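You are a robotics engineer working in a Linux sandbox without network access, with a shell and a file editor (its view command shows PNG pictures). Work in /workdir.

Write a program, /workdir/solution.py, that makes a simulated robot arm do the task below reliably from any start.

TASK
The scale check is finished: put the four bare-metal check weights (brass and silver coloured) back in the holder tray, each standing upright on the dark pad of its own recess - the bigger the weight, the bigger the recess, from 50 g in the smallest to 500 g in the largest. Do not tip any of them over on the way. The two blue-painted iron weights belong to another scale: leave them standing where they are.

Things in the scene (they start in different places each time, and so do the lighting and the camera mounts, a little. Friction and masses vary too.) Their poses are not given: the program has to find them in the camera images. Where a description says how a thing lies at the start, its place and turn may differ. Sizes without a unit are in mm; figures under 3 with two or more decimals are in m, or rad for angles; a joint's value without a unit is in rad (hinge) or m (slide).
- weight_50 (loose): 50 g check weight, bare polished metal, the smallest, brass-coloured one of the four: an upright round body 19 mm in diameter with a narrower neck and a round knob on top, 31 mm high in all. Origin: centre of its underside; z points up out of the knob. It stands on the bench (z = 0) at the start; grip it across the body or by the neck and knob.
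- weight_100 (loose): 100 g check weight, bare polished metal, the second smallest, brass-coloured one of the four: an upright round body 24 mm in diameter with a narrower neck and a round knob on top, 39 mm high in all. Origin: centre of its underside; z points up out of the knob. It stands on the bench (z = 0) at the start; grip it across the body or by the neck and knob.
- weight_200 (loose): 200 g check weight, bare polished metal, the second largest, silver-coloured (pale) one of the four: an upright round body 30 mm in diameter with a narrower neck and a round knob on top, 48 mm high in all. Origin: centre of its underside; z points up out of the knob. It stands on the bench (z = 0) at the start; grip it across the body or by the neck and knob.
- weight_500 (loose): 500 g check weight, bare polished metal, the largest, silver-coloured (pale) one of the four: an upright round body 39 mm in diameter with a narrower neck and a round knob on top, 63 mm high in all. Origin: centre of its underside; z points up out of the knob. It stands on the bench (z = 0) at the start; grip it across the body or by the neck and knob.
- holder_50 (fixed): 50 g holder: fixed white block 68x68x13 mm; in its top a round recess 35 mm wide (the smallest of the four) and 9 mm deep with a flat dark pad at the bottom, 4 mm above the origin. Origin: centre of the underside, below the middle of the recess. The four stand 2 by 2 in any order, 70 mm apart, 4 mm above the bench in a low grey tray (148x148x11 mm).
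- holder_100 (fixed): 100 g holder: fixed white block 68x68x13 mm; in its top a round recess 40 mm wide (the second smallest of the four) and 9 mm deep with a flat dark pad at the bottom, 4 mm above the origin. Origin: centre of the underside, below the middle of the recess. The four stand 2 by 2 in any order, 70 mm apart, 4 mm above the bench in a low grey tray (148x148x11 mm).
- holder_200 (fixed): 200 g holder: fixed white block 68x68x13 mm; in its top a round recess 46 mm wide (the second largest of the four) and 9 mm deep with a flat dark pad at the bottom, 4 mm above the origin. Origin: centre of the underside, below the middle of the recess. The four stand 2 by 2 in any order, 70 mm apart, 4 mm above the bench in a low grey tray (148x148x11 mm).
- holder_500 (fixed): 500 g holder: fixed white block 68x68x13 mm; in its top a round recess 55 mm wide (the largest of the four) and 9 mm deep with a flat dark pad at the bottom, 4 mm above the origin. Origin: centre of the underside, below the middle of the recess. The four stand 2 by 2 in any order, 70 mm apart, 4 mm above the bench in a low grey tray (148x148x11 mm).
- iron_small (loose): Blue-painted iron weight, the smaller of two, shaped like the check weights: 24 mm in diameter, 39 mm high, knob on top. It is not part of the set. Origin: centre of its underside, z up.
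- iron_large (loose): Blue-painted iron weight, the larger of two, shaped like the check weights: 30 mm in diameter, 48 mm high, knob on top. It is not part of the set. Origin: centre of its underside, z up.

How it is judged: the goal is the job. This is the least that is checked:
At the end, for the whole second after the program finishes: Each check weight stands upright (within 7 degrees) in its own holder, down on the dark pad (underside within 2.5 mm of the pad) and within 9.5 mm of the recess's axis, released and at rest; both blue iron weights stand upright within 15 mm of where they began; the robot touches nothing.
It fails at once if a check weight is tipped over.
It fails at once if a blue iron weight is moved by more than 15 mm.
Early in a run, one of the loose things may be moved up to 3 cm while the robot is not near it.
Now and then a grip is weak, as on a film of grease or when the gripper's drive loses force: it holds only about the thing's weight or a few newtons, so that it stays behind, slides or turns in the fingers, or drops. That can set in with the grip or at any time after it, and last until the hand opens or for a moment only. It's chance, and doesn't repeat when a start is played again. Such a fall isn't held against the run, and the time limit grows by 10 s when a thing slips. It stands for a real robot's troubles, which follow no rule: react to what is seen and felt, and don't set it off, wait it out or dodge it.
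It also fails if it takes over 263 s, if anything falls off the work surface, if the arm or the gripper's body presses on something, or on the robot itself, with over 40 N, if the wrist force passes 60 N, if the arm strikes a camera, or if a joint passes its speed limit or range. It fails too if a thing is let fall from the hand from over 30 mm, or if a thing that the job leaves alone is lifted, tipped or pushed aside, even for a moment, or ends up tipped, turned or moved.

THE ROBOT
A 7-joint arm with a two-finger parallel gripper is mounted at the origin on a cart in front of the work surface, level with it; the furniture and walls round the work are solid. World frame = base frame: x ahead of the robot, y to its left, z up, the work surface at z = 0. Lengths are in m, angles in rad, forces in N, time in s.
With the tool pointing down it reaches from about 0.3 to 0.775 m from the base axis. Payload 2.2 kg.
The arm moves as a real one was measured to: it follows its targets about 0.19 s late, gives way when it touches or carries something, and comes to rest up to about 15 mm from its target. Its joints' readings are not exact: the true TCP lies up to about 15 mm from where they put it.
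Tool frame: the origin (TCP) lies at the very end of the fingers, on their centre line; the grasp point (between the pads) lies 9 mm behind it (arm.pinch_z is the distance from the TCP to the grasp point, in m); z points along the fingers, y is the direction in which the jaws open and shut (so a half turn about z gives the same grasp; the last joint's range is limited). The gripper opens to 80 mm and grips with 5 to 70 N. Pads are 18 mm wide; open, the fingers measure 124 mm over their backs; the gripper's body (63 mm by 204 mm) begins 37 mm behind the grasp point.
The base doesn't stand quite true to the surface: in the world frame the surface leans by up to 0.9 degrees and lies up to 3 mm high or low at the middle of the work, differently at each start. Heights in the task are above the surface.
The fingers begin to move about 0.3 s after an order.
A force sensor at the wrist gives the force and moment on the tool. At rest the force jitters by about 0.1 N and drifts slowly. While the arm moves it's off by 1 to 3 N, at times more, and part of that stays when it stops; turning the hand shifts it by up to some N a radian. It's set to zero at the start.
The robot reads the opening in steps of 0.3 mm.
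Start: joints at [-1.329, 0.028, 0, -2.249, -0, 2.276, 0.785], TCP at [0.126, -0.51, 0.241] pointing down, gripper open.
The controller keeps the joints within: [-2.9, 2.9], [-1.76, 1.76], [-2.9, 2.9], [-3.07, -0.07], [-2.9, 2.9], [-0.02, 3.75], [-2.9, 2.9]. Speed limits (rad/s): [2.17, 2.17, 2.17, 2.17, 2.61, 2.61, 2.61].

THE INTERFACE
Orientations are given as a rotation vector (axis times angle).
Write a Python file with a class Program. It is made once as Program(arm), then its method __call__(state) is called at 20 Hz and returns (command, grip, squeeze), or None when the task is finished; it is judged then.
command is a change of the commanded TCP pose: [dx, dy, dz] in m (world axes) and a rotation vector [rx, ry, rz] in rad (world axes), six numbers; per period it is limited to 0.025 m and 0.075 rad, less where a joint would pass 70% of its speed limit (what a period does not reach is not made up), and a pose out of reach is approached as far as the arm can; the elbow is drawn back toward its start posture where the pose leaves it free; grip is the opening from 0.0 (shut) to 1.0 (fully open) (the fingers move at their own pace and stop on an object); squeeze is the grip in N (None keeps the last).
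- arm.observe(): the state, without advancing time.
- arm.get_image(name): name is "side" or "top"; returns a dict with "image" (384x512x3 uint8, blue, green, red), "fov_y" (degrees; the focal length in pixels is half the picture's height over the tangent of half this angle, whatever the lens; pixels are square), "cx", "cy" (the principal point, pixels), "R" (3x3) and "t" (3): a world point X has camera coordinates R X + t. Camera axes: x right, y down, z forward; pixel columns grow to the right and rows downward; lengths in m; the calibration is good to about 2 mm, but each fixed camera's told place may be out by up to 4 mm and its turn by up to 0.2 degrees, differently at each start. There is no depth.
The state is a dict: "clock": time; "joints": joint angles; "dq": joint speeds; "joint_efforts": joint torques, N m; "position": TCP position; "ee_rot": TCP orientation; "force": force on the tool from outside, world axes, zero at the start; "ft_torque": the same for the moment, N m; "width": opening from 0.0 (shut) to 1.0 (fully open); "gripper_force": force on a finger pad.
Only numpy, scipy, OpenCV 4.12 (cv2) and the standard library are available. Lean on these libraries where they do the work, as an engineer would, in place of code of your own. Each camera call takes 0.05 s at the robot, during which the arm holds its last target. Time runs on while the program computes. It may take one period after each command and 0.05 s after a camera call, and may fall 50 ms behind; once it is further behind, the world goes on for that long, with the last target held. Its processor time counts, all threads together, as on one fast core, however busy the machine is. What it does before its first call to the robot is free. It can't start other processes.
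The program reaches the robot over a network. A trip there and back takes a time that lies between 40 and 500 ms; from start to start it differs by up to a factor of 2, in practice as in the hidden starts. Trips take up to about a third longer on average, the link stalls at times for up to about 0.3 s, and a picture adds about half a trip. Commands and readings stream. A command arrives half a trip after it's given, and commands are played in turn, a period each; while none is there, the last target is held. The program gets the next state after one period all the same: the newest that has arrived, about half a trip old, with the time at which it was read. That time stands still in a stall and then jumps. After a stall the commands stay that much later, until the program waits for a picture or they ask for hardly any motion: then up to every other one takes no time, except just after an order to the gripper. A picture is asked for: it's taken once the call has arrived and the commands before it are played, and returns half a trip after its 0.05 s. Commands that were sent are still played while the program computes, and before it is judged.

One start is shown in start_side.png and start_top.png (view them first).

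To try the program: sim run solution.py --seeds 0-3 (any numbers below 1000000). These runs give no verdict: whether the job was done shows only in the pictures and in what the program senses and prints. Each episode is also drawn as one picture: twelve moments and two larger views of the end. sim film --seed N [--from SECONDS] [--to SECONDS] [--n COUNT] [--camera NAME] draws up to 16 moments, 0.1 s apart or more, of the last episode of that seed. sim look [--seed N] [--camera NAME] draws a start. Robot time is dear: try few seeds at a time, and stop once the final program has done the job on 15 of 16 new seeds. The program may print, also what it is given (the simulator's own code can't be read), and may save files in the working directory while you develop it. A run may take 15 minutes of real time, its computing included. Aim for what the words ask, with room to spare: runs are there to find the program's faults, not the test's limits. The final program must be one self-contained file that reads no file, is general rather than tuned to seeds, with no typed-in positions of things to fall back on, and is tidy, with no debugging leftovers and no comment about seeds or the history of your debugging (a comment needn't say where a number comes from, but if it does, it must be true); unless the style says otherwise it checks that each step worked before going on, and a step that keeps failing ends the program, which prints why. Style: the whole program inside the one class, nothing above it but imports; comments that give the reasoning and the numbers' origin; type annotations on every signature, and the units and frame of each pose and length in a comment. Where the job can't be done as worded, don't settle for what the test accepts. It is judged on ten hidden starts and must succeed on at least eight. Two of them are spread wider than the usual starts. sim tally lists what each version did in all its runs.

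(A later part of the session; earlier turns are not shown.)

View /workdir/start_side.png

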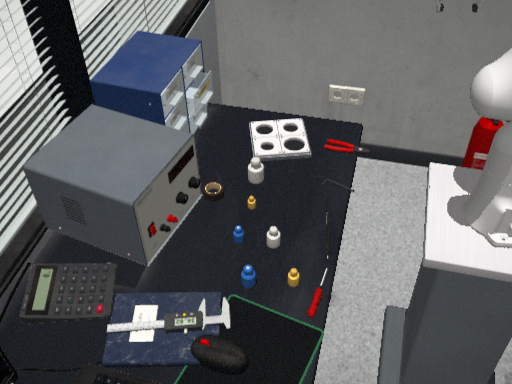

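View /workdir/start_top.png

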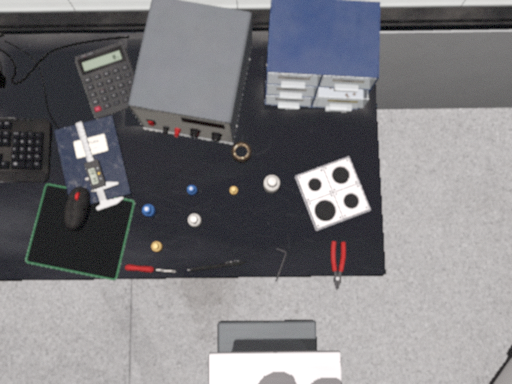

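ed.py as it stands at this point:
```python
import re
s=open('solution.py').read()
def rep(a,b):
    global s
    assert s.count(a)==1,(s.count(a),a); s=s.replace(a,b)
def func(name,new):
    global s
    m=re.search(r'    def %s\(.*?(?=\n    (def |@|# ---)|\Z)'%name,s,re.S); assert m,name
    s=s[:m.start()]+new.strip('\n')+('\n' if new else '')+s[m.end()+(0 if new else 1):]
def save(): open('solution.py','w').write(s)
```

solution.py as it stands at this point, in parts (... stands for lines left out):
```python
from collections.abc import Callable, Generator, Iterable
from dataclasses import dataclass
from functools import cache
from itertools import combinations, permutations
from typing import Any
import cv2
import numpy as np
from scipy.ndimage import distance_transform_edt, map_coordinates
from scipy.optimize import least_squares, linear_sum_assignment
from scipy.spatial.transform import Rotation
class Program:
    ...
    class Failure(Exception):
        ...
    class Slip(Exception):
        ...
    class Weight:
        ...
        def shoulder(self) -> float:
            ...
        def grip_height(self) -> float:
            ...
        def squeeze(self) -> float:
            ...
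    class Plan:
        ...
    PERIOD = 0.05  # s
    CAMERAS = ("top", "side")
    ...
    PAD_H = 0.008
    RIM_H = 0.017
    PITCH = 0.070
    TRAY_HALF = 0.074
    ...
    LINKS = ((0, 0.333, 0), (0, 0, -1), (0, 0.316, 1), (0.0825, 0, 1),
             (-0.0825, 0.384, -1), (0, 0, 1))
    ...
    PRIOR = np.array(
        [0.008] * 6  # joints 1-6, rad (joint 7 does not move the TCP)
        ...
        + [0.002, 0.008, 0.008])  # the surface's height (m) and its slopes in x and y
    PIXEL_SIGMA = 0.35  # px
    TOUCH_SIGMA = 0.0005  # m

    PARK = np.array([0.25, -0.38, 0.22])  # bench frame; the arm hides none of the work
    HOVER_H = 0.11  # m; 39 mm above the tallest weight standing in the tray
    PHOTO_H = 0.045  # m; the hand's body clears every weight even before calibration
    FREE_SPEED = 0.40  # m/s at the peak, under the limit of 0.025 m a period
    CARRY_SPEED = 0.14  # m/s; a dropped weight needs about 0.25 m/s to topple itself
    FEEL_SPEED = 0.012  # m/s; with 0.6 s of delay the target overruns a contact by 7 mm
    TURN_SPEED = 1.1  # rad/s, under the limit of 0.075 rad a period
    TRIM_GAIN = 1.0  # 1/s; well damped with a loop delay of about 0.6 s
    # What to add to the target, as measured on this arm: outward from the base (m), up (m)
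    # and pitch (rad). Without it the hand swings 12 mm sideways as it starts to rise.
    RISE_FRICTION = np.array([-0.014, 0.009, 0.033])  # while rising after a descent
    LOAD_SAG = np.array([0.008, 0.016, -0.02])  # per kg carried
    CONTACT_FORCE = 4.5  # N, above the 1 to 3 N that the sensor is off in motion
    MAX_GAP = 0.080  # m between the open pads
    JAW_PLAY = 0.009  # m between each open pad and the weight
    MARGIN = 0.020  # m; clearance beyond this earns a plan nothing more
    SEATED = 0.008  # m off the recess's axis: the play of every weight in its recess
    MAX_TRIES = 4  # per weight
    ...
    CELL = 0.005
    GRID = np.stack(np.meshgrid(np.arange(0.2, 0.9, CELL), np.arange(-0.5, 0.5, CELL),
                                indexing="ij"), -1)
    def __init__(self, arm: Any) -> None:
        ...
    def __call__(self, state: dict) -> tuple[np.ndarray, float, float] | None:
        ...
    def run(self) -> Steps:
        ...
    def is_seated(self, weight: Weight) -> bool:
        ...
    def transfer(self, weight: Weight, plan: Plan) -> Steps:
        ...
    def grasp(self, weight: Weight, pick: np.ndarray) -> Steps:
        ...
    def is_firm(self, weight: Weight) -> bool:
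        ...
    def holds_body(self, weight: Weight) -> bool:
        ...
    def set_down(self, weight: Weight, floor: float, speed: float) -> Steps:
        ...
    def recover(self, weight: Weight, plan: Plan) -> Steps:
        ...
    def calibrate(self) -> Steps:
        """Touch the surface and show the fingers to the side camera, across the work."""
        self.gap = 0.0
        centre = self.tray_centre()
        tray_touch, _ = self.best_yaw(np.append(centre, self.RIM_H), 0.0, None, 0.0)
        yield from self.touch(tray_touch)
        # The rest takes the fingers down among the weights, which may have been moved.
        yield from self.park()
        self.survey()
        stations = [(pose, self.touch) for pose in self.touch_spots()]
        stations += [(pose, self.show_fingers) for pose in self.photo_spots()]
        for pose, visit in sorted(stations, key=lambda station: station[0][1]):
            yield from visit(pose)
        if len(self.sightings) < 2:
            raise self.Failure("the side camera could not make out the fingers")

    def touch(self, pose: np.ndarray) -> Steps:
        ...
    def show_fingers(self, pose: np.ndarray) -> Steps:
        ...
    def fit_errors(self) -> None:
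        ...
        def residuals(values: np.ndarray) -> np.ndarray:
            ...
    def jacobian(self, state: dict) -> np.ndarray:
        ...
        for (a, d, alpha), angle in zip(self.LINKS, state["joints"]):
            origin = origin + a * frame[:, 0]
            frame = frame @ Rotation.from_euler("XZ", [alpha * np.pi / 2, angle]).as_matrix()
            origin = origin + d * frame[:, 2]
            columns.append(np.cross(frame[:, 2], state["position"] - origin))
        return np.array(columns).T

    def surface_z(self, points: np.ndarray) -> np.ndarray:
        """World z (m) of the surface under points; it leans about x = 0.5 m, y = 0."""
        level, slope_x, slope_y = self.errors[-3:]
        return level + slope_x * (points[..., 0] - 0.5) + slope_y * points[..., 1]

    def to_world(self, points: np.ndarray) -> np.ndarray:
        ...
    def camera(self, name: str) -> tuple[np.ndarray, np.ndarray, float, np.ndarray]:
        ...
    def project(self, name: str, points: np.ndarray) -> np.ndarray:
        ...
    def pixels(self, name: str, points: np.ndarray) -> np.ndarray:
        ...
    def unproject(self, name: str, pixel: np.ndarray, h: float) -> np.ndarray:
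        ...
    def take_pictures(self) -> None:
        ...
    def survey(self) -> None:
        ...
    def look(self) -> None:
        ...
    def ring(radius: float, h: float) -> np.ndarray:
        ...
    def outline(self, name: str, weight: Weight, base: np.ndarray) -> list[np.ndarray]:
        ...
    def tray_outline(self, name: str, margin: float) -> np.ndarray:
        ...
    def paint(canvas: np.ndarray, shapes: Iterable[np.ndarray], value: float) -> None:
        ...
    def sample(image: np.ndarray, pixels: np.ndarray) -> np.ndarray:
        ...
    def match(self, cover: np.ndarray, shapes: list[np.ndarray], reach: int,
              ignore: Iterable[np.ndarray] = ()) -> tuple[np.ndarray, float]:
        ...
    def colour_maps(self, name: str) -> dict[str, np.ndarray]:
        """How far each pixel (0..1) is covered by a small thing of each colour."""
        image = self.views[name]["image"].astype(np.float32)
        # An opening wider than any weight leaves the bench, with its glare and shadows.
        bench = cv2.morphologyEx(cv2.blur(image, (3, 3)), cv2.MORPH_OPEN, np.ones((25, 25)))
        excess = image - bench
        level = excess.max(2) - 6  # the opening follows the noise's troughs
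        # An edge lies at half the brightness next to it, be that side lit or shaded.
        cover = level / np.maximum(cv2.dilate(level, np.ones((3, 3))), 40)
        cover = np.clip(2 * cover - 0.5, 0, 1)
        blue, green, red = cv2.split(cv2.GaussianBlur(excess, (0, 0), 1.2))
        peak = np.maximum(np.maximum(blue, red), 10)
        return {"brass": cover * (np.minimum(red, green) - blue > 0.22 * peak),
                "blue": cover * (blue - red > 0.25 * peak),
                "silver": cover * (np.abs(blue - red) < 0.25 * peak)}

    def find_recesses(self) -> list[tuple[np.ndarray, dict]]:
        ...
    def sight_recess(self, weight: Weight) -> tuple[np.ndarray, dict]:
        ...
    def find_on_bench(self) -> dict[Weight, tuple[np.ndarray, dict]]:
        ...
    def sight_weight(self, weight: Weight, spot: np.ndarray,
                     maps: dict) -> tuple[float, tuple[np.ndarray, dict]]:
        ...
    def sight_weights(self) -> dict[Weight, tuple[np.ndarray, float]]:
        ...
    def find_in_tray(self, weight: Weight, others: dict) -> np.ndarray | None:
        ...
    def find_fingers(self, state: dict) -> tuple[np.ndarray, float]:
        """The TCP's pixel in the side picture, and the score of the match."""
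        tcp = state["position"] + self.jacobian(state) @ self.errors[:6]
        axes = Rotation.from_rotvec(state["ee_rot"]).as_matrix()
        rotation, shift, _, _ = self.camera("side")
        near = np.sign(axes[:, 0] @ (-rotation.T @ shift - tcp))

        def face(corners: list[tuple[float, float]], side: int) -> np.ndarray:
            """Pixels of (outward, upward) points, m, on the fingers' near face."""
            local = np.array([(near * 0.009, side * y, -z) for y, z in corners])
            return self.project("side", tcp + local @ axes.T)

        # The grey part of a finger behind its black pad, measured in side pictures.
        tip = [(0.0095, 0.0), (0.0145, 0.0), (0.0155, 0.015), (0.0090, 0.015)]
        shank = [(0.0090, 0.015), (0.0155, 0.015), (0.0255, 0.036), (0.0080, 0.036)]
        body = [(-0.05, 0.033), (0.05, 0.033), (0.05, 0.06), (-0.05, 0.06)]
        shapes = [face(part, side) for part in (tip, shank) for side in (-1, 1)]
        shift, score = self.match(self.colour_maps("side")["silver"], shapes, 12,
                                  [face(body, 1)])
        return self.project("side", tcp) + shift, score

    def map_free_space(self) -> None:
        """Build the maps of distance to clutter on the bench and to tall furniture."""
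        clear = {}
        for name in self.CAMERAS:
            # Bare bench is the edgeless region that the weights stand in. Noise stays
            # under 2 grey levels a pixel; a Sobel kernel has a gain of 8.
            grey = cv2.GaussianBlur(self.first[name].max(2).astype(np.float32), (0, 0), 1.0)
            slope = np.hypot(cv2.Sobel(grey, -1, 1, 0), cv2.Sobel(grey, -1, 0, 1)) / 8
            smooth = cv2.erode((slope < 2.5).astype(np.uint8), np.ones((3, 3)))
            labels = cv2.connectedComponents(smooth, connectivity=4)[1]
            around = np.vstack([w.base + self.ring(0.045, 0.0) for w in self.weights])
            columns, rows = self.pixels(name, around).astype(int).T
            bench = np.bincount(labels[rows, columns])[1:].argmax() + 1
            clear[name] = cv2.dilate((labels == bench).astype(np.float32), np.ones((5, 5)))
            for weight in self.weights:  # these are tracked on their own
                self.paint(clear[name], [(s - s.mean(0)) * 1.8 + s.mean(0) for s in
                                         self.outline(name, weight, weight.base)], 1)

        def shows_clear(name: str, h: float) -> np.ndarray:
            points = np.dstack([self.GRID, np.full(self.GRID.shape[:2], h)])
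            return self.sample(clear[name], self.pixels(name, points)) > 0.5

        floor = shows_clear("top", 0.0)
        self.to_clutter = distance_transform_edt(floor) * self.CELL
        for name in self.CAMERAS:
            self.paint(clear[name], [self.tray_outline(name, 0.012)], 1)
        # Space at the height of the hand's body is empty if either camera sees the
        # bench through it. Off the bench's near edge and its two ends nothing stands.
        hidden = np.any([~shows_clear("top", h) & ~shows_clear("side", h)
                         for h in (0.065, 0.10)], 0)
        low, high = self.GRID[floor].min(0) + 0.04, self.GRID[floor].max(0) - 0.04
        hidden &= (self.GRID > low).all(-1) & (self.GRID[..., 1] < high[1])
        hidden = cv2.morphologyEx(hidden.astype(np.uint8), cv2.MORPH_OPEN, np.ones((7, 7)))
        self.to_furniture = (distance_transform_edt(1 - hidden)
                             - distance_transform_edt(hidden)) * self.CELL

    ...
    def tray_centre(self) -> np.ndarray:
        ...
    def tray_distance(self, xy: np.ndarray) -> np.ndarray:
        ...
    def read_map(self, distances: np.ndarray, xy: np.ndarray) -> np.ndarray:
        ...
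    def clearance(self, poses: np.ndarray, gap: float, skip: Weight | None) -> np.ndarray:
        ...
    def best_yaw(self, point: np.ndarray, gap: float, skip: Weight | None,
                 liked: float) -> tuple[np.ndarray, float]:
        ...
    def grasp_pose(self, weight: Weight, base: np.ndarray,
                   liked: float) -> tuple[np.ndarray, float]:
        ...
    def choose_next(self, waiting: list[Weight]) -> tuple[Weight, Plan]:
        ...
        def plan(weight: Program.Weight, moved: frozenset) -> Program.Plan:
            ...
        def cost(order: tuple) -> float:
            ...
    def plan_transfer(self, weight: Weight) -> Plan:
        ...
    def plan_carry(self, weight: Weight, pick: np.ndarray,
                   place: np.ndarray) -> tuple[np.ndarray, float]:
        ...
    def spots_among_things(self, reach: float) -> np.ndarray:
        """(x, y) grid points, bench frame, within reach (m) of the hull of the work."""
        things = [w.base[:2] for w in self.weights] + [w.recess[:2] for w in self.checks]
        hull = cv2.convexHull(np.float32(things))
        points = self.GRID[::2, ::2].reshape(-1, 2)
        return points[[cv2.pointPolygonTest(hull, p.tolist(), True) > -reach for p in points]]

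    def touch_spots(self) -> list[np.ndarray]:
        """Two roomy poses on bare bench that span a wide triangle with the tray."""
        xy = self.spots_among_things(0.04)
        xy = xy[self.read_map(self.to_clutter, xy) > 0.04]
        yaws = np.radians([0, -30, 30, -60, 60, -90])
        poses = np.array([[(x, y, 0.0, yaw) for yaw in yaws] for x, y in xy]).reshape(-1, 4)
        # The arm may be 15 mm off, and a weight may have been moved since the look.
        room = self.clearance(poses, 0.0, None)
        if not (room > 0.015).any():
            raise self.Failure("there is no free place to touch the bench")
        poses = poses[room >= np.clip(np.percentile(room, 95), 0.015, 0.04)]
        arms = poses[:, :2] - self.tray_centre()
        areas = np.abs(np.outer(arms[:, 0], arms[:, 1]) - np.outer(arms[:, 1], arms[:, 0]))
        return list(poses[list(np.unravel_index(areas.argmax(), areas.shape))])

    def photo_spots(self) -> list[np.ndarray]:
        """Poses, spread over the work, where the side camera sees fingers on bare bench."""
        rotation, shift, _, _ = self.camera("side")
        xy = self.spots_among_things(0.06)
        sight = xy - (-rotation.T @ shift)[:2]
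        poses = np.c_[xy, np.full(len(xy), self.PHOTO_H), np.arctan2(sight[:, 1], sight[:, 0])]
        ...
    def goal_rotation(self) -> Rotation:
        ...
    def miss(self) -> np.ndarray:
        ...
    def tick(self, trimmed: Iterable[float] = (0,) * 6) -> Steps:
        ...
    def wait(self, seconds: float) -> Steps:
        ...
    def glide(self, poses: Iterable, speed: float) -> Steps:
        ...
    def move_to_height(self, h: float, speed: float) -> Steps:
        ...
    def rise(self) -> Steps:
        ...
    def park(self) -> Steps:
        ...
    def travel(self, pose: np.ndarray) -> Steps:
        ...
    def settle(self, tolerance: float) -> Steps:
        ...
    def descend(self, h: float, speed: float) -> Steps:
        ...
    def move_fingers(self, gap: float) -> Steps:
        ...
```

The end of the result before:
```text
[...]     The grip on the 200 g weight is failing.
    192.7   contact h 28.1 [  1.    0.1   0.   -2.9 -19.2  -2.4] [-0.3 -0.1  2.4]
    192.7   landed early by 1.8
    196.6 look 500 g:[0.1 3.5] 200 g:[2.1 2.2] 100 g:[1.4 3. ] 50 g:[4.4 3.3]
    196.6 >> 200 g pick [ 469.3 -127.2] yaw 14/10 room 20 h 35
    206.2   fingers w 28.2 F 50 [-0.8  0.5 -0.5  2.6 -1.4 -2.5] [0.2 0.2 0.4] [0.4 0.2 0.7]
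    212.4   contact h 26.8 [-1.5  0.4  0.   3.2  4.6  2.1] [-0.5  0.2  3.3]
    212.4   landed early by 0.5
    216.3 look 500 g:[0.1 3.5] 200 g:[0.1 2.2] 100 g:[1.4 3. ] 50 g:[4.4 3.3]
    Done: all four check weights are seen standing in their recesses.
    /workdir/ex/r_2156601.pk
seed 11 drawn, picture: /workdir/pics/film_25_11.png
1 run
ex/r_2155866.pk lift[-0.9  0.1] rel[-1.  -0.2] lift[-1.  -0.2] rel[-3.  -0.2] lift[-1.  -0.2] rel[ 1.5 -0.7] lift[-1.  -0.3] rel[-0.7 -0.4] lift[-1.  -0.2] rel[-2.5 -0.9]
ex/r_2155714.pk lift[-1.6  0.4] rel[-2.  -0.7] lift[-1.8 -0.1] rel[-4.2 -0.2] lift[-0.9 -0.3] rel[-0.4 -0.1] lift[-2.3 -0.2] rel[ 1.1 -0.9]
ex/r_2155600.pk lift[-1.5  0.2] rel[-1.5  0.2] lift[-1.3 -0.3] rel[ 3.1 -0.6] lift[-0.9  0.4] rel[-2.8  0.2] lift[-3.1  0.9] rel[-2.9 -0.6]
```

```bash
cd /workdir; cat > e6.py <<'E'
from ed import *
rep('''            # Bare bench is the edgeless region that the weights stand in. Noise stays
            # under 2 grey levels a pixel; a Sobel kernel has a gain of 8.
''','''            # Bare bench is the edgeless region that the weights stand in. The slopes
            # that noise makes on it seldom reach four times their median.
''')
rep('''cv2.Sobel(grey, -1, 0, 1)) / 8
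            smooth = cv2.erode((slope < 2.5).astype(np.uint8), np.ones((3, 3)))
            labels = cv2.connectedComponents(smooth, connectivity=4)[1]
            around = np.vstack([w.base + self.ring(0.045, 0.0) for w in self.weights])
            columns, rows = self.pixels(name, around).astype(int).T
''','''cv2.Sobel(grey, -1, 0, 1))
            around = np.vstack([w.base + self.ring(0.045, 0.0) for w in self.weights])
            columns, rows = self.pixels(name, around).astype(int).T
            smooth = slope < 3.5 * np.median(slope[rows, columns])
            smooth = cv2.erode(smooth.astype(np.uint8), np.ones((3, 3)))
            labels = cv2.connectedComponents(smooth, connectivity=4)[1]
''')
rep('seldom reach four times','seldom reach 3.5 times')
rep('self.spots_among_things(0.04)','self.spots_among_things(0.025)')
save()
E
python3 e6.py; cat > st.py <<'E'
import pickle,glob,numpy as np,cv2,traceback
from solution import Program
np.set_printoptions(precision=1,suppress=True,linewidth=200)
P=[pickle.load(open(f,'rb'))['im'][1] for f in sorted(glob.glob('data/cap*'))]
rng=np.random.default_rng(0)
class A:
    def __init__(s,d,g,n,t): s.d=d;s.g=g;s.n=n;s.t=t
    def get_image(s,n):
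        v=dict(s.d[n]);v['image']=np.clip(v['image']*s.g*np.array(s.t)+rng.normal(0,s.n,v['image'].shape),0,255).astype('u1');return v
ref=[];L=[]
for g,n,t in((1,0,(1,1,1)),(.6,2,(1,1,1)),(1.35,0,(1,1,1)),(1,5,(1,1,1)),(1,0,(.86,1,1.08)),(1,0,(1.08,1,.86))):
    out=[]
    for i,d in enumerate(P):
        p=Program(A(d,g,n,t))
        try:
            p.survey();ts=p.touch_spots();ps=p.photo_spots()
            X=np.array([w.base for w in p.weights]+[w.recess for w in p.checks]);F=(p.to_furniture<0)
            if len(ref)<len(P):
                ref.append((X,F));I=cv2.resize(p.views['top']['image'],None,fx=2,fy=2)
                Q=lambda x:tuple((p.pixels('top',np.r_[x[:2],0])*2+.5).astype(int).tolist())
                for q in p.GRID[p.to_clutter==0]: cv2.circle(I,Q(q),1,(0,0,255) if p.read_map(p.to_furniture,q[None])[0]<0 else (255,100,0),-1)
                for x in ts: cv2.circle(I,Q(x),8,(0,255,0),2)
                for x in ps: cv2.circle(I,Q(x),6,(0,255,255),2)
                L.append(I[170:570,220:820])
            near=p.GRID[...,0]<.78
            out.append('%.1f/%d%%'%(np.abs(X-ref[i][0]).max()*1e3,100*(F&ref[i][1]&near).sum()/(ref[i][1]&near).sum()))
        except Exception as e: out.append(repr(e))
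    print(g,n,t,*out)
L+=[L[0]*0]*(-len(L)%3)
cv2.imwrite('Z.png',np.vstack([np.hstack(L[i:i+3]) for i in range(0,len(L),3)]))
log=pickle.load(open('ex/r_2155714.pk','rb'))['log']
for st,g,*_ in log:
    r=np.abs(st['dq'])/([2.17]*4+[2.61]*3)
    if r.max()>.58: print(round(st['clock'],2),r.argmax()+1,round(r.max(),2),g*[1e3,1e3,1e3,57])
E
python3 st.py
```

View /workdir/Z.png

```text
1 0 (1, 1, 1) 0.0/100% 0.0/100% 0.0/100% 0.0/100% 0.0/100% 0.0/100% 0.0/100% 0.0/100% 0.0/100% 0.0/100% 0.0/100% 0.0/100% 0.0/100% 0.0/100%
0.6 2 (1, 1, 1) 0.4/96% 0.3/98% 0.5/98% 0.5/96% 0.4/97% 0.5/96% 0.4/95% 0.4/96% 0.3/94% 1.1/96% 0.3/93% 0.3/96% 0.8/96% 0.5/96%
1.35 0 (1, 1, 1) 0.3/99% 0.5/99% 0.7/98% 0.8/99% 0.5/100% 0.3/100% 0.5/96% Failure('could not find the 50 g weight') 0.4/99% 2.3/98% 0.4/98% 0.4/99% 0.6/100% 0.6/99%
1 5 (1, 1, 1) 0.5/95% 0.6/97% 0.4/96% 0.3/94% 0.2/97% 0.3/95% 0.2/95% 0.3/95% 0.4/93% 1.0/94% 0.4/92% 0.4/95% 0.5/98% 0.4/95%
1 0 (0.86, 1, 1.08) Failure('could not find the 500 g weight, 200 g weight') Failure('could not find the 500 g weight, 200 g weight') Failure('could not find the 500 g weight, 200 g weight') Failure('could not find the 500 g weight, 200 g weight, small iron weight') Failure('could not find the 500 g weight, 200 g weight') Failure('could not find the 500 g weight, 200 g weight') Failure('could not find the 500 g weight, 200 g weight, small iron weight') Failure('could not find the 500 g weight') Failure('could not find the 500 g weight, 200 g weight') Failure('could not find the 500 g weight') Failure('could not find the 500 g weight, 200 g weight') Failure('could not find the 500 g weight, 200 g weight') Failure('could not find the 500 g weight, 200 g weight, small iron weight') Failure('could not find the 500 g weight, 200 g weight, small iron weight')
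1 0 (1.08, 1, 0.86) 0.3/98% 0.2/99% 0.4/99% 0.6/97% 0.2/99% 0.3/99% 0.4/96% 0.2/99% 0.2/99% 0.7/99% 0.3/99% 0.3/100% 0.3/99% 0.3/98%
34.12 4 0.61 [590.  370.  109.1 -62.9]
34.18 4 0.66 [590.  370.  107.3 -62.9]
34.23 4 0.67 [590.  370.  104.6 -62.9]
34.28 4 0.65 [590.  370.  101.  -62.9]
34.34 4 0.61 [590.  370.   96.5 -62.9]
96.81 7 0.59 [459.  248.3 112.  -78.1]
96.84 7 0.6 [460.9 254.  111.  -78.9]
96.91 7 0.6 [462.2 257.9 110.3 -79.3]
96.95 7 0.6 [462.8 259.8 110.  -79.6]
97.01 7 0.59 [462.8 259.8 110.  -79.6]
```

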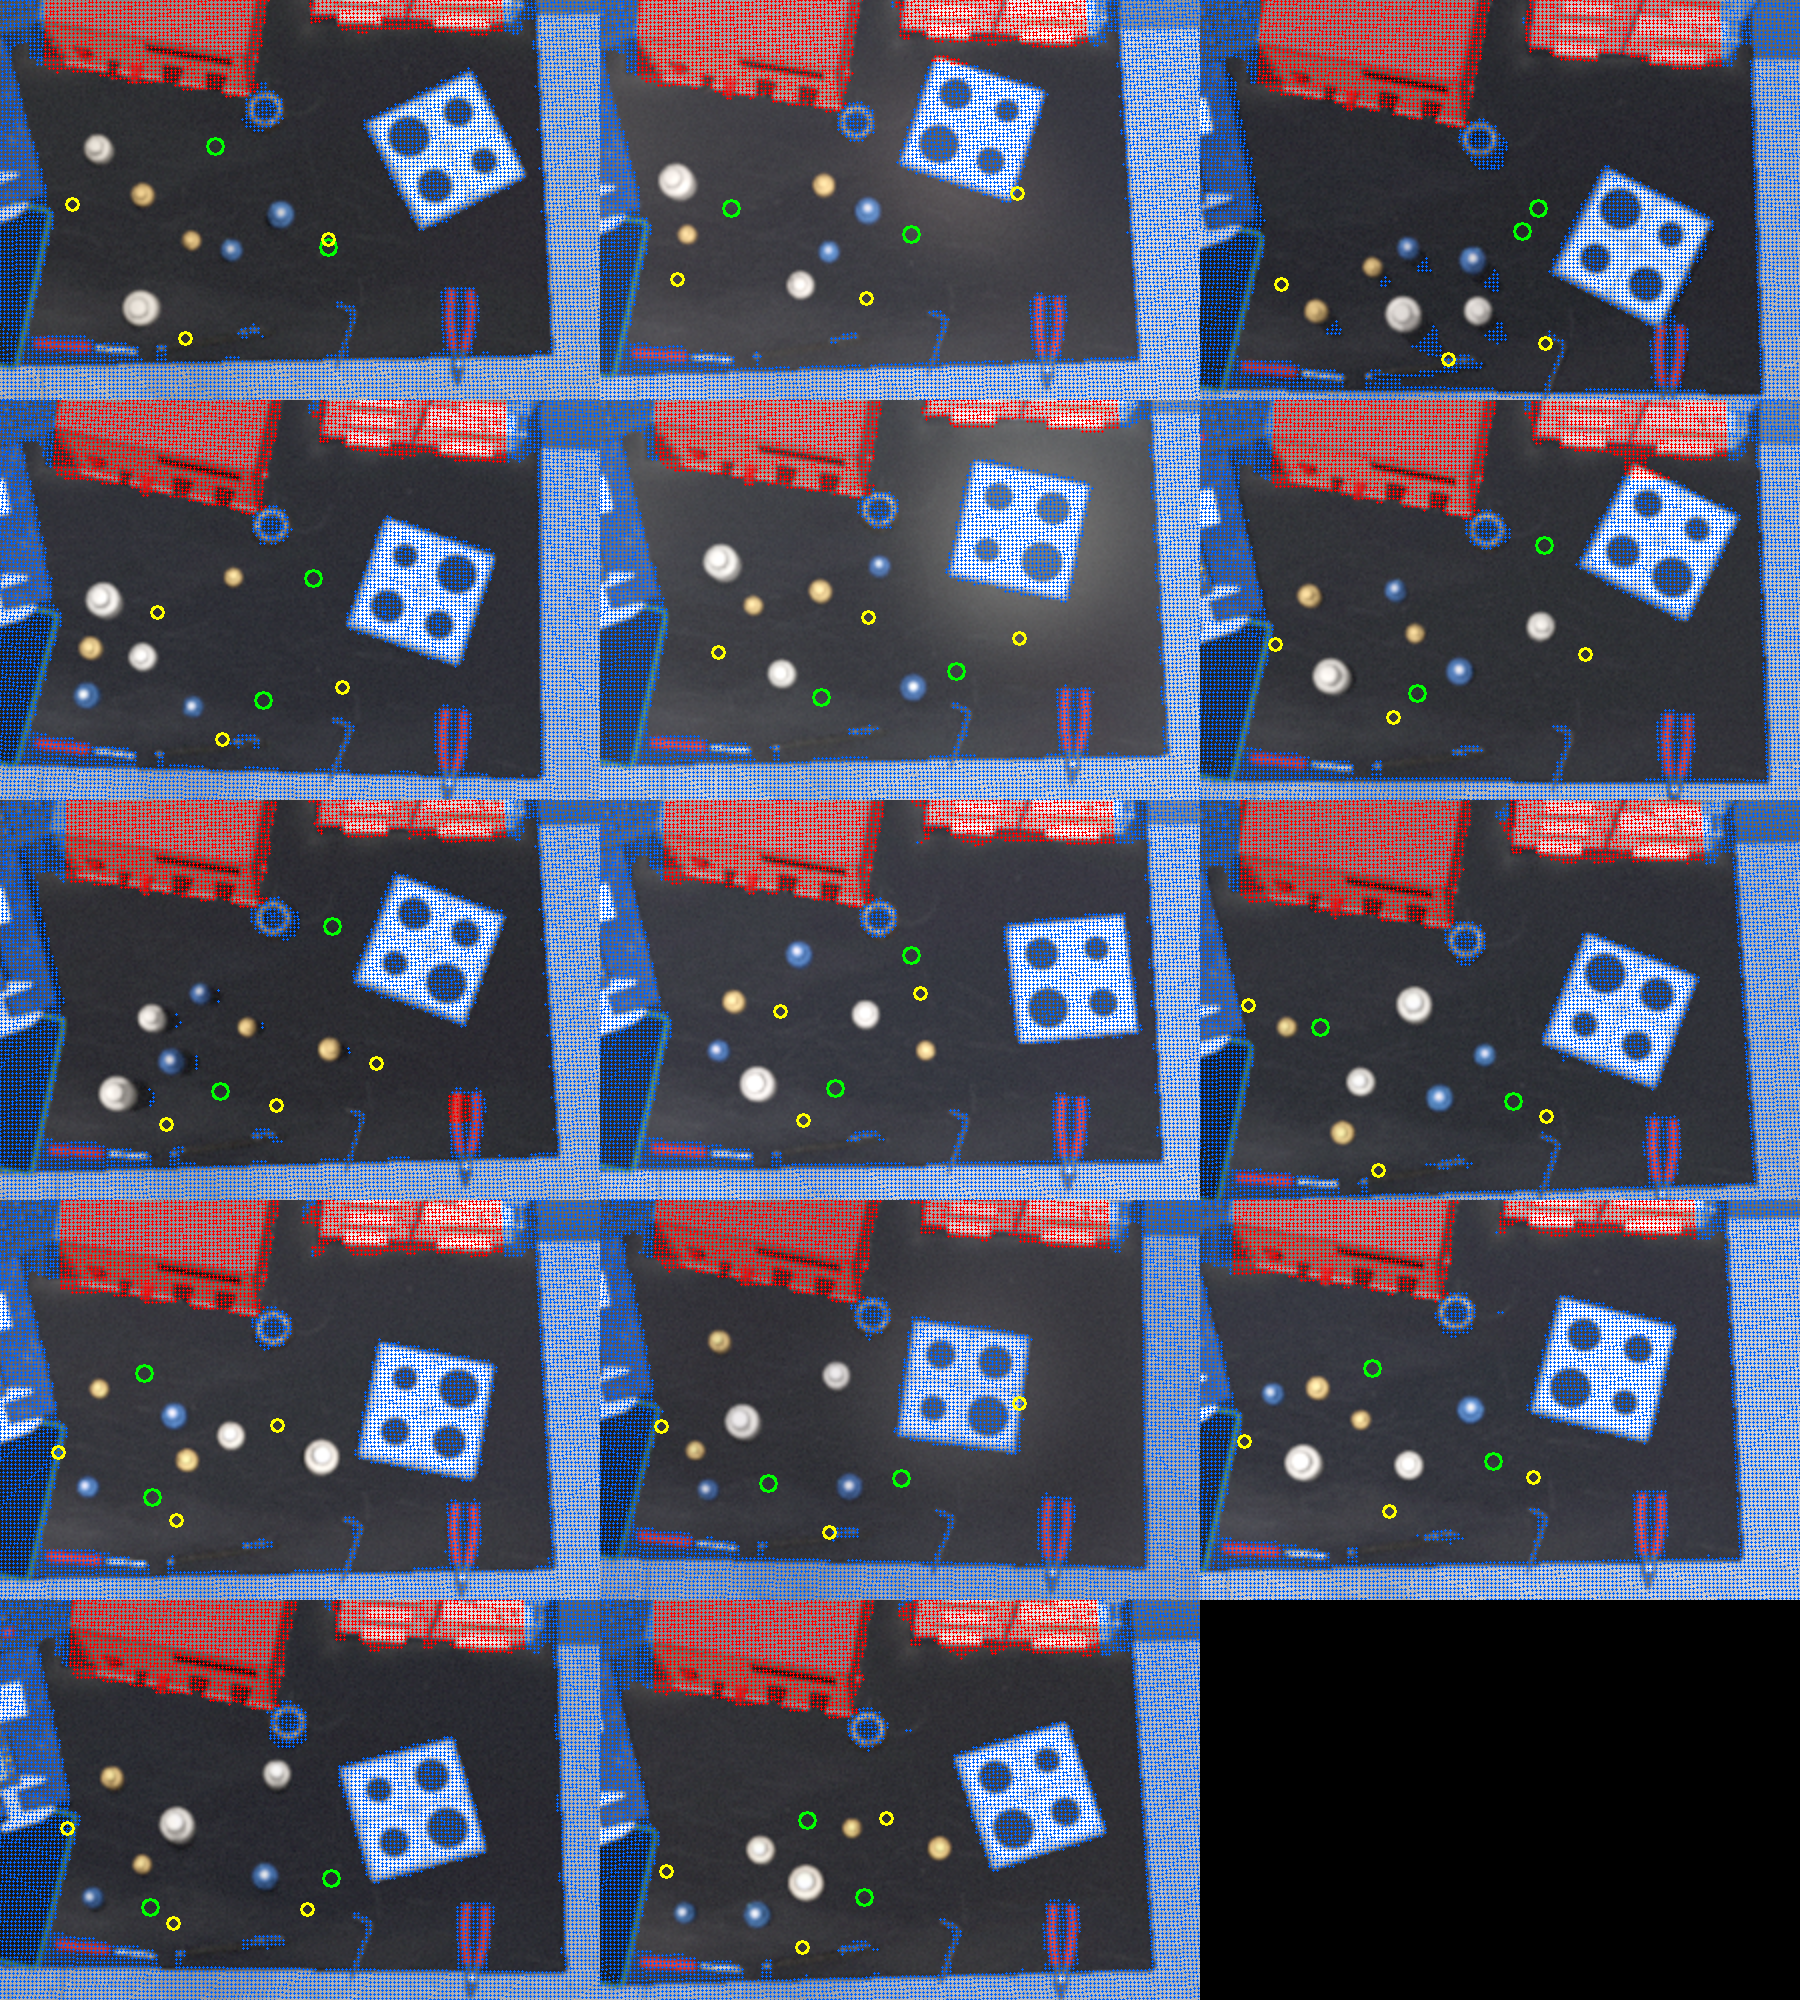

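```bash
cd /workdir; cat > e7.py <<'E'
from ed import *
rep('''        image = self.views[name]["image"].astype(np.float32)
        # An opening''','''        image = self.views[name]["image"].astype(np.float32)
        # Most of the well-lit background is grey, which gives the tint of the light.
        lit = image[(image.min(2) > 60) & (image.max(2) < 245)][::20]
        image /= np.median(lit / lit.mean(1, keepdims=True), 0)
        # An opening''')
rep('''        stations = [(pose, self.touch) for pose in self.touch_spots()]
        stations += [(pose, self.show_fingers) for pose in self.photo_spots()]
        for pose, visit in sorted(stations, key=lambda station: station[0][1]):
            yield from visit(pose)
        if len(self.sightings) < 2:
            raise self.Failure("the side camera could not make out the fingers")
''','''        # Pictures on the way out; with them the hand is sure enough of its place to touch
        # the bench between the weights on the way back.
        for pose in sorted(self.photo_spots(), key=lambda pose: pose[1]):
            yield from self.show_fingers(pose)
        if len(self.sightings) < 2:
            raise self.Failure("the side camera could not make out the fingers")
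        for pose in sorted(self.touch_spots(), key=lambda pose: -pose[1]):
            yield from self.touch(pose)
        # A misread picture shows as a misfit; 2 px are 5 to 7 mm on the bench.
        if max(np.abs(self.project("side", self.true_tcp(state)) - pixel).max()
               for state, pixel in self.sightings) > 2.0:
            raise self.Failure("the pictures of the fingers do not agree with each other")
''')
rep('''    def surface_z(''','''    def true_tcp(self, state: dict) -> np.ndarray:
        """The TCP (m, world) with the fitted joint errors taken out."""
        return state["position"] + self.jacobian(state) @ self.errors[:6]

    def surface_z(''')
rep('tcp = state["position"] + self.jacobian(state) @ self.errors[:6]','tcp = self.true_tcp(state)')
rep('''        xy = xy[self.read_map(self.to_clutter, xy) > 0.04]
''','''        # Black tools hardly show on the bench, so keep back from its near edge, where
        # they lie, at least as far as the weights do.
        xy = xy[(self.read_map(self.to_clutter, xy) > 0.028)
                & (xy[:, 0] > min(w.base[0] for w in self.weights))]
''')
rep('''        # The arm may be 15 mm off, and a weight may have been moved since the look.
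        room = self.clearance(poses, 0.0, None)
        if not (room > 0.015).any():
            raise self.Failure("there is no free place to touch the bench")
        poses = poses[room >= np.clip(np.percentile(room, 95), 0.015, 0.04)]
''','''        poses = poses[self.clearance(poses, 0.0, None) > self.MARGIN]
        if len(poses) == 0:
            raise self.Failure("there is no free place to touch the bench")
''')
rep('FREE_SPEED = 0.40','FREE_SPEED = 0.36')
save()
s=open('st.py').read()
s=s.replace("ref.append((X,F));","ref.append((X,F));a,b=[x[:2]-p.tray_centre() for x in ts];print('tri',int(abs(a[0]*b[1]-a[1]*b[0])*5e3),'cm2',np.array(ts).ravel()*np.tile([1e3,1e3,0,57],2),'minx',int(min(w.base[0] for w in p.weights)*1e3));").split("log=pickle")[0]
open('st.py','w').write(s)
E
python3 e7.py; python3 st.py
```

```text
tri 182 cm2 [470.    0.    0.   59.7 600.  140.    0.    0. ] minx 399
tri 152 cm2 [470.  250.    0.   59.7 510.  -10.    0.   59.7] minx 438
tri 86 cm2 [430.    0.    0.  -89.5 550.   40.    0.  -29.8] minx 423
tri 186 cm2 [410.  100.    0.  -59.7 530.  170.    0.  -59.7] minx 409
tri 122 cm2 [440.  120.    0.   59.7 450.  -30.    0.  -59.7] minx 420
tri 97 cm2 [520.  -60.    0.  -89.5 600.   50.    0.    0. ] minx 459
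tri 92 cm2 [490.  -60.    0.  -89.5 600.   40.    0.    0. ] minx 429
tri 180 cm2 [440.  140.    0.  -59.7 600.   30.    0.    0. ] minx 436
tri 100 cm2 [440.   20.    0.   59.7 610.  -10.    0.    0. ] minx 407
tri 180 cm2 [450.  240.    0.  -59.7 590.   70.    0.    0. ] minx 444
tri 94 cm2 [430.  190.    0.   59.7 450.   10.    0.  -59.7] minx 420
tri 131 cm2 [470.   10.    0.   59.7 600.  110.    0.    0. ] minx 456
tri 30 cm2 [450.   20.    0.  -59.7 510.   20.    0.  -89.5] minx 421
tri 11 cm2 [560.  -20.    0.  -29.8 580.  -10.    0.    0. ] minx 412
1 0 (1, 1, 1) 0.0/100% 0.0/100% 0.0/100% 0.0/100% 0.0/100% 0.0/100% 0.0/100% 0.0/100% 0.0/100% 0.0/100% 0.0/100% 0.0/100% 0.0/100% 0.0/100%
0.6 2 (1, 1, 1) 0.4/96% 0.3/98% 0.5/98% 0.3/97% 0.4/97% 0.5/96% 0.4/95% 0.4/96% 0.3/94% 0.7/96% 0.4/92% 0.6/96% 0.7/96% 0.5/96%
1.35 0 (1, 1, 1) 0.4/99% 0.5/99% 0.7/98% 0.8/99% 0.5/100% 0.3/100% 0.5/100% 0.4/100% 0.4/99% 0.4/98% 0.4/98% 1.0/100% 0.6/100% 0.6/99%
1 5 (1, 1, 1) 0.3/95% 0.4/97% 0.3/96% 0.6/95% 0.4/97% 0.2/95% 0.3/93% 0.3/96% 0.3/96% 1.6/94% 0.3/92% 0.5/94% 0.4/95% 0.3/97%
1 0 (0.86, 1, 1.08) 0.2/100% 0.2/99% 0.4/96% 0.5/99% 0.3/99% 0.2/99% 0.2/99% 0.4/99% 0.3/99% 0.4/99% 0.3/98% 0.3/98% 0.4/99% 0.4/99%
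1 0 (1.08, 1, 0.86) 0.3/99% 0.2/99% 0.4/99% 0.3/97% 0.2/99% 0.3/99% 0.3/96% 0.2/99% 0.2/99% 1.5/99% 0.3/99% 0.2/99% 0.3/99% 0.3/98%
```

```bash
cd /workdir; cat > e8.py <<'E'
from ed import *
func('touch_spots','''
    def touch_spots(self) -> list[np.ndarray]:
        """Two roomy poses on bare bench that span a wide triangle with the tray."""
        xy = self.spots_among_things(0.08)
        # Black tools hardly show on the bench, so keep back from its near edge, where
        # they lie, at least as far as the weights do.
        xy = xy[(self.read_map(self.to_clutter, xy) > 0.028)
                & (xy[:, 0] > min(w.base[0] for w in self.weights))]
        options = [self.best_yaw(np.append(point, 0.0), 0.0, None, 0.0) for point in xy[::3]]
        poses = np.array([pose for pose, room in options if room >= 0.015])
        if len(poses) == 0:
            raise self.Failure("there is no free place to touch the bench")
        arms = poses[:, :2] - self.tray_centre()
        areas = np.abs(np.outer(arms[:, 0], arms[:, 1]) - np.outer(arms[:, 1], arms[:, 0]))
        return list(poses[list(np.unravel_index(areas.argmax(), areas.shape))])
''')
save()
E
python3 e8.py; sed -i 's/^for g,n,t in(.*/for g,n,t in((1,0,(1,1,1)),):/' st.py; time python3 st.py
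```

View /workdir/Z.png

```text
tri 387 cm2 [400.   20.    0.    0.  530.  310.    0.  -39.8] minx 399
tri 326 cm2 [440.    0.    0.    9.9 470.  320.    0.    0. ] minx 438
tri 262 cm2 [480.  310.    0.   39.8 630.  -50.    0.    0. ] minx 423
tri 385 cm2 [410.  100.    0.  -59.7 610.  310.    0.    0. ] minx 409
tri 381 cm2 [430.  -90.    0.  -29.8 520.  310.    0.  -39.8] minx 420
tri 410 cm2 [460. -70.   0.   5. 620. 330.   0.  -5.] minx 459
tri 360 cm2 [430.  -60.    0.   24.9 570.  300.    0.   24.9] minx 429
tri 387 cm2 [440.  320.    0.  -54.7 600.  310.    0.    0. ] minx 436
tri 448 cm2 [410.  310.    0.  -54.7 610.  340.    0.    0. ] minx 407
tri 368 cm2 [450.  250.    0.  -69.6 630.  330.    0.   -9.9] minx 444
tri 177 cm2 [430.  -70.    0.    0.  430.  200.    0.   54.7] minx 420
tri 283 cm2 [460.   30.    0.   44.8 610.  340.    0.    5. ] minx 456
tri 373 cm2 [430.  200.    0.  -24.9 640.  340.    0.   -9.9] minx 421
tri 286 cm2 [420.  -80.    0.    0.  500.  310.    0.   39.8] minx 412
1 0 (1, 1, 1) 0.0/100% 0.0/100% 0.0/100% 0.0/100% 0.0/100% 0.0/100% 0.0/100% 0.0/100% 0.0/100% 0.0/100% 0.0/100% 0.0/100% 0.0/100% 0.0/100%

real	0m22.855s
user	0m28.196s
sys	0m0.264s
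```

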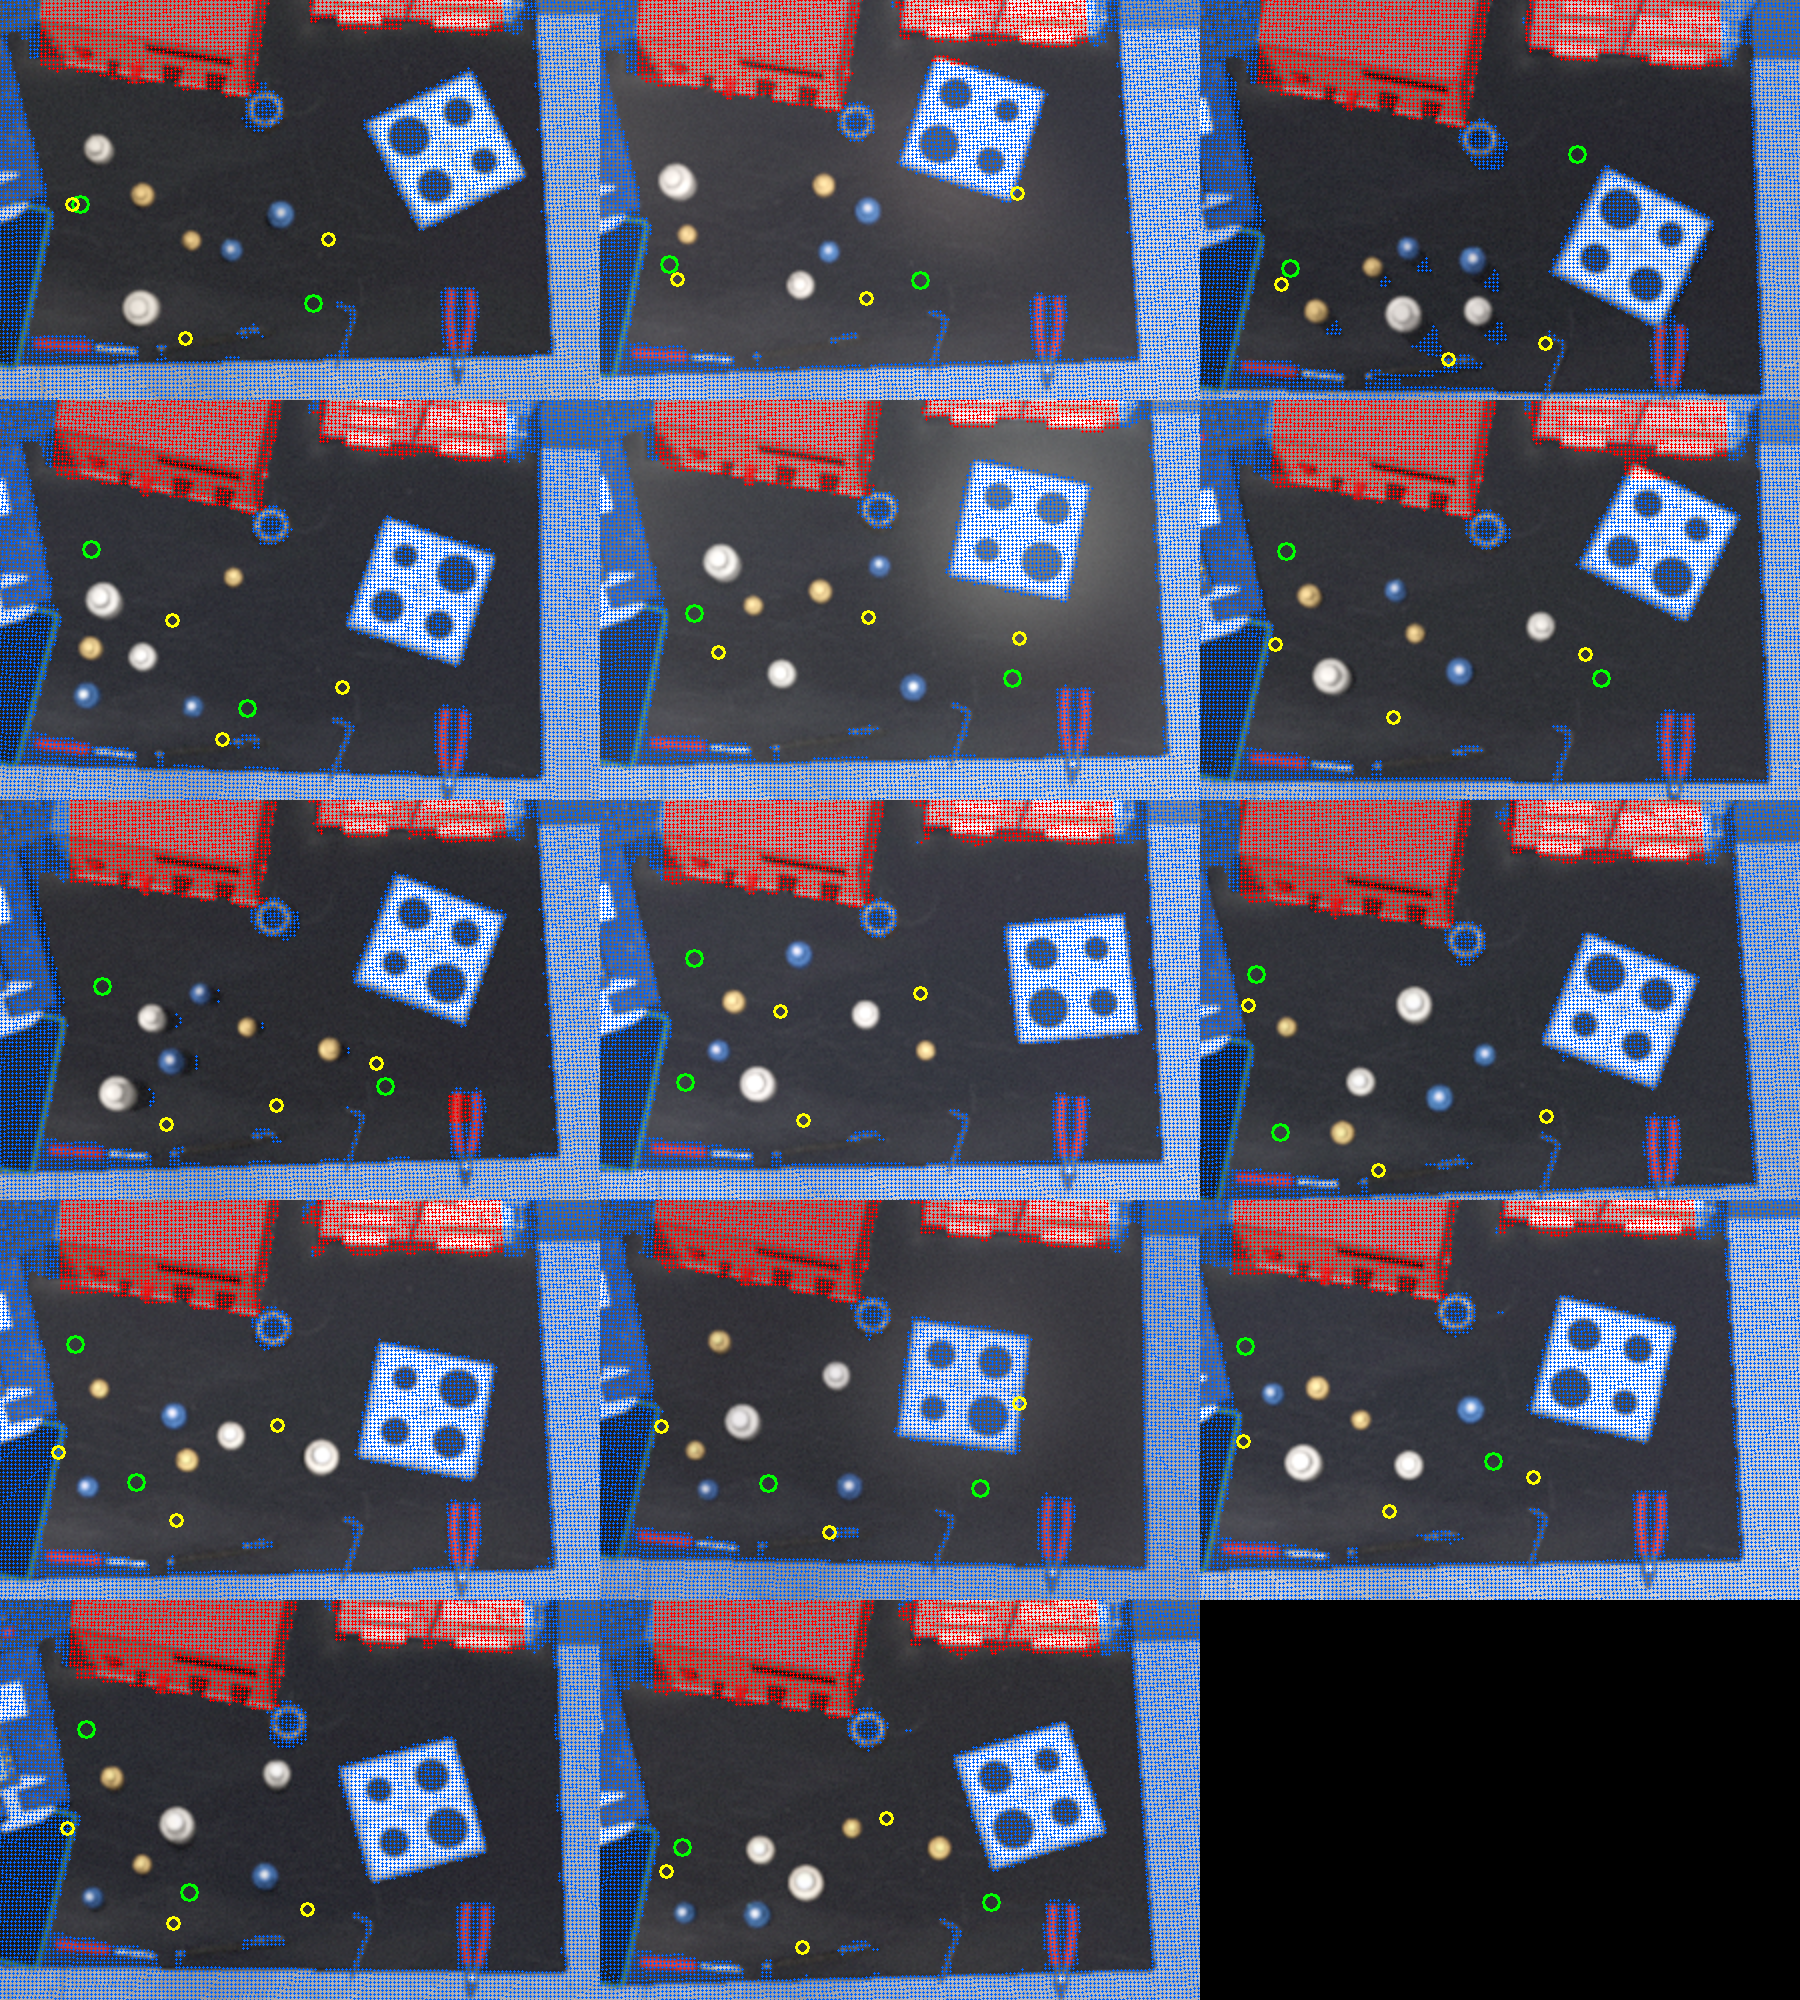

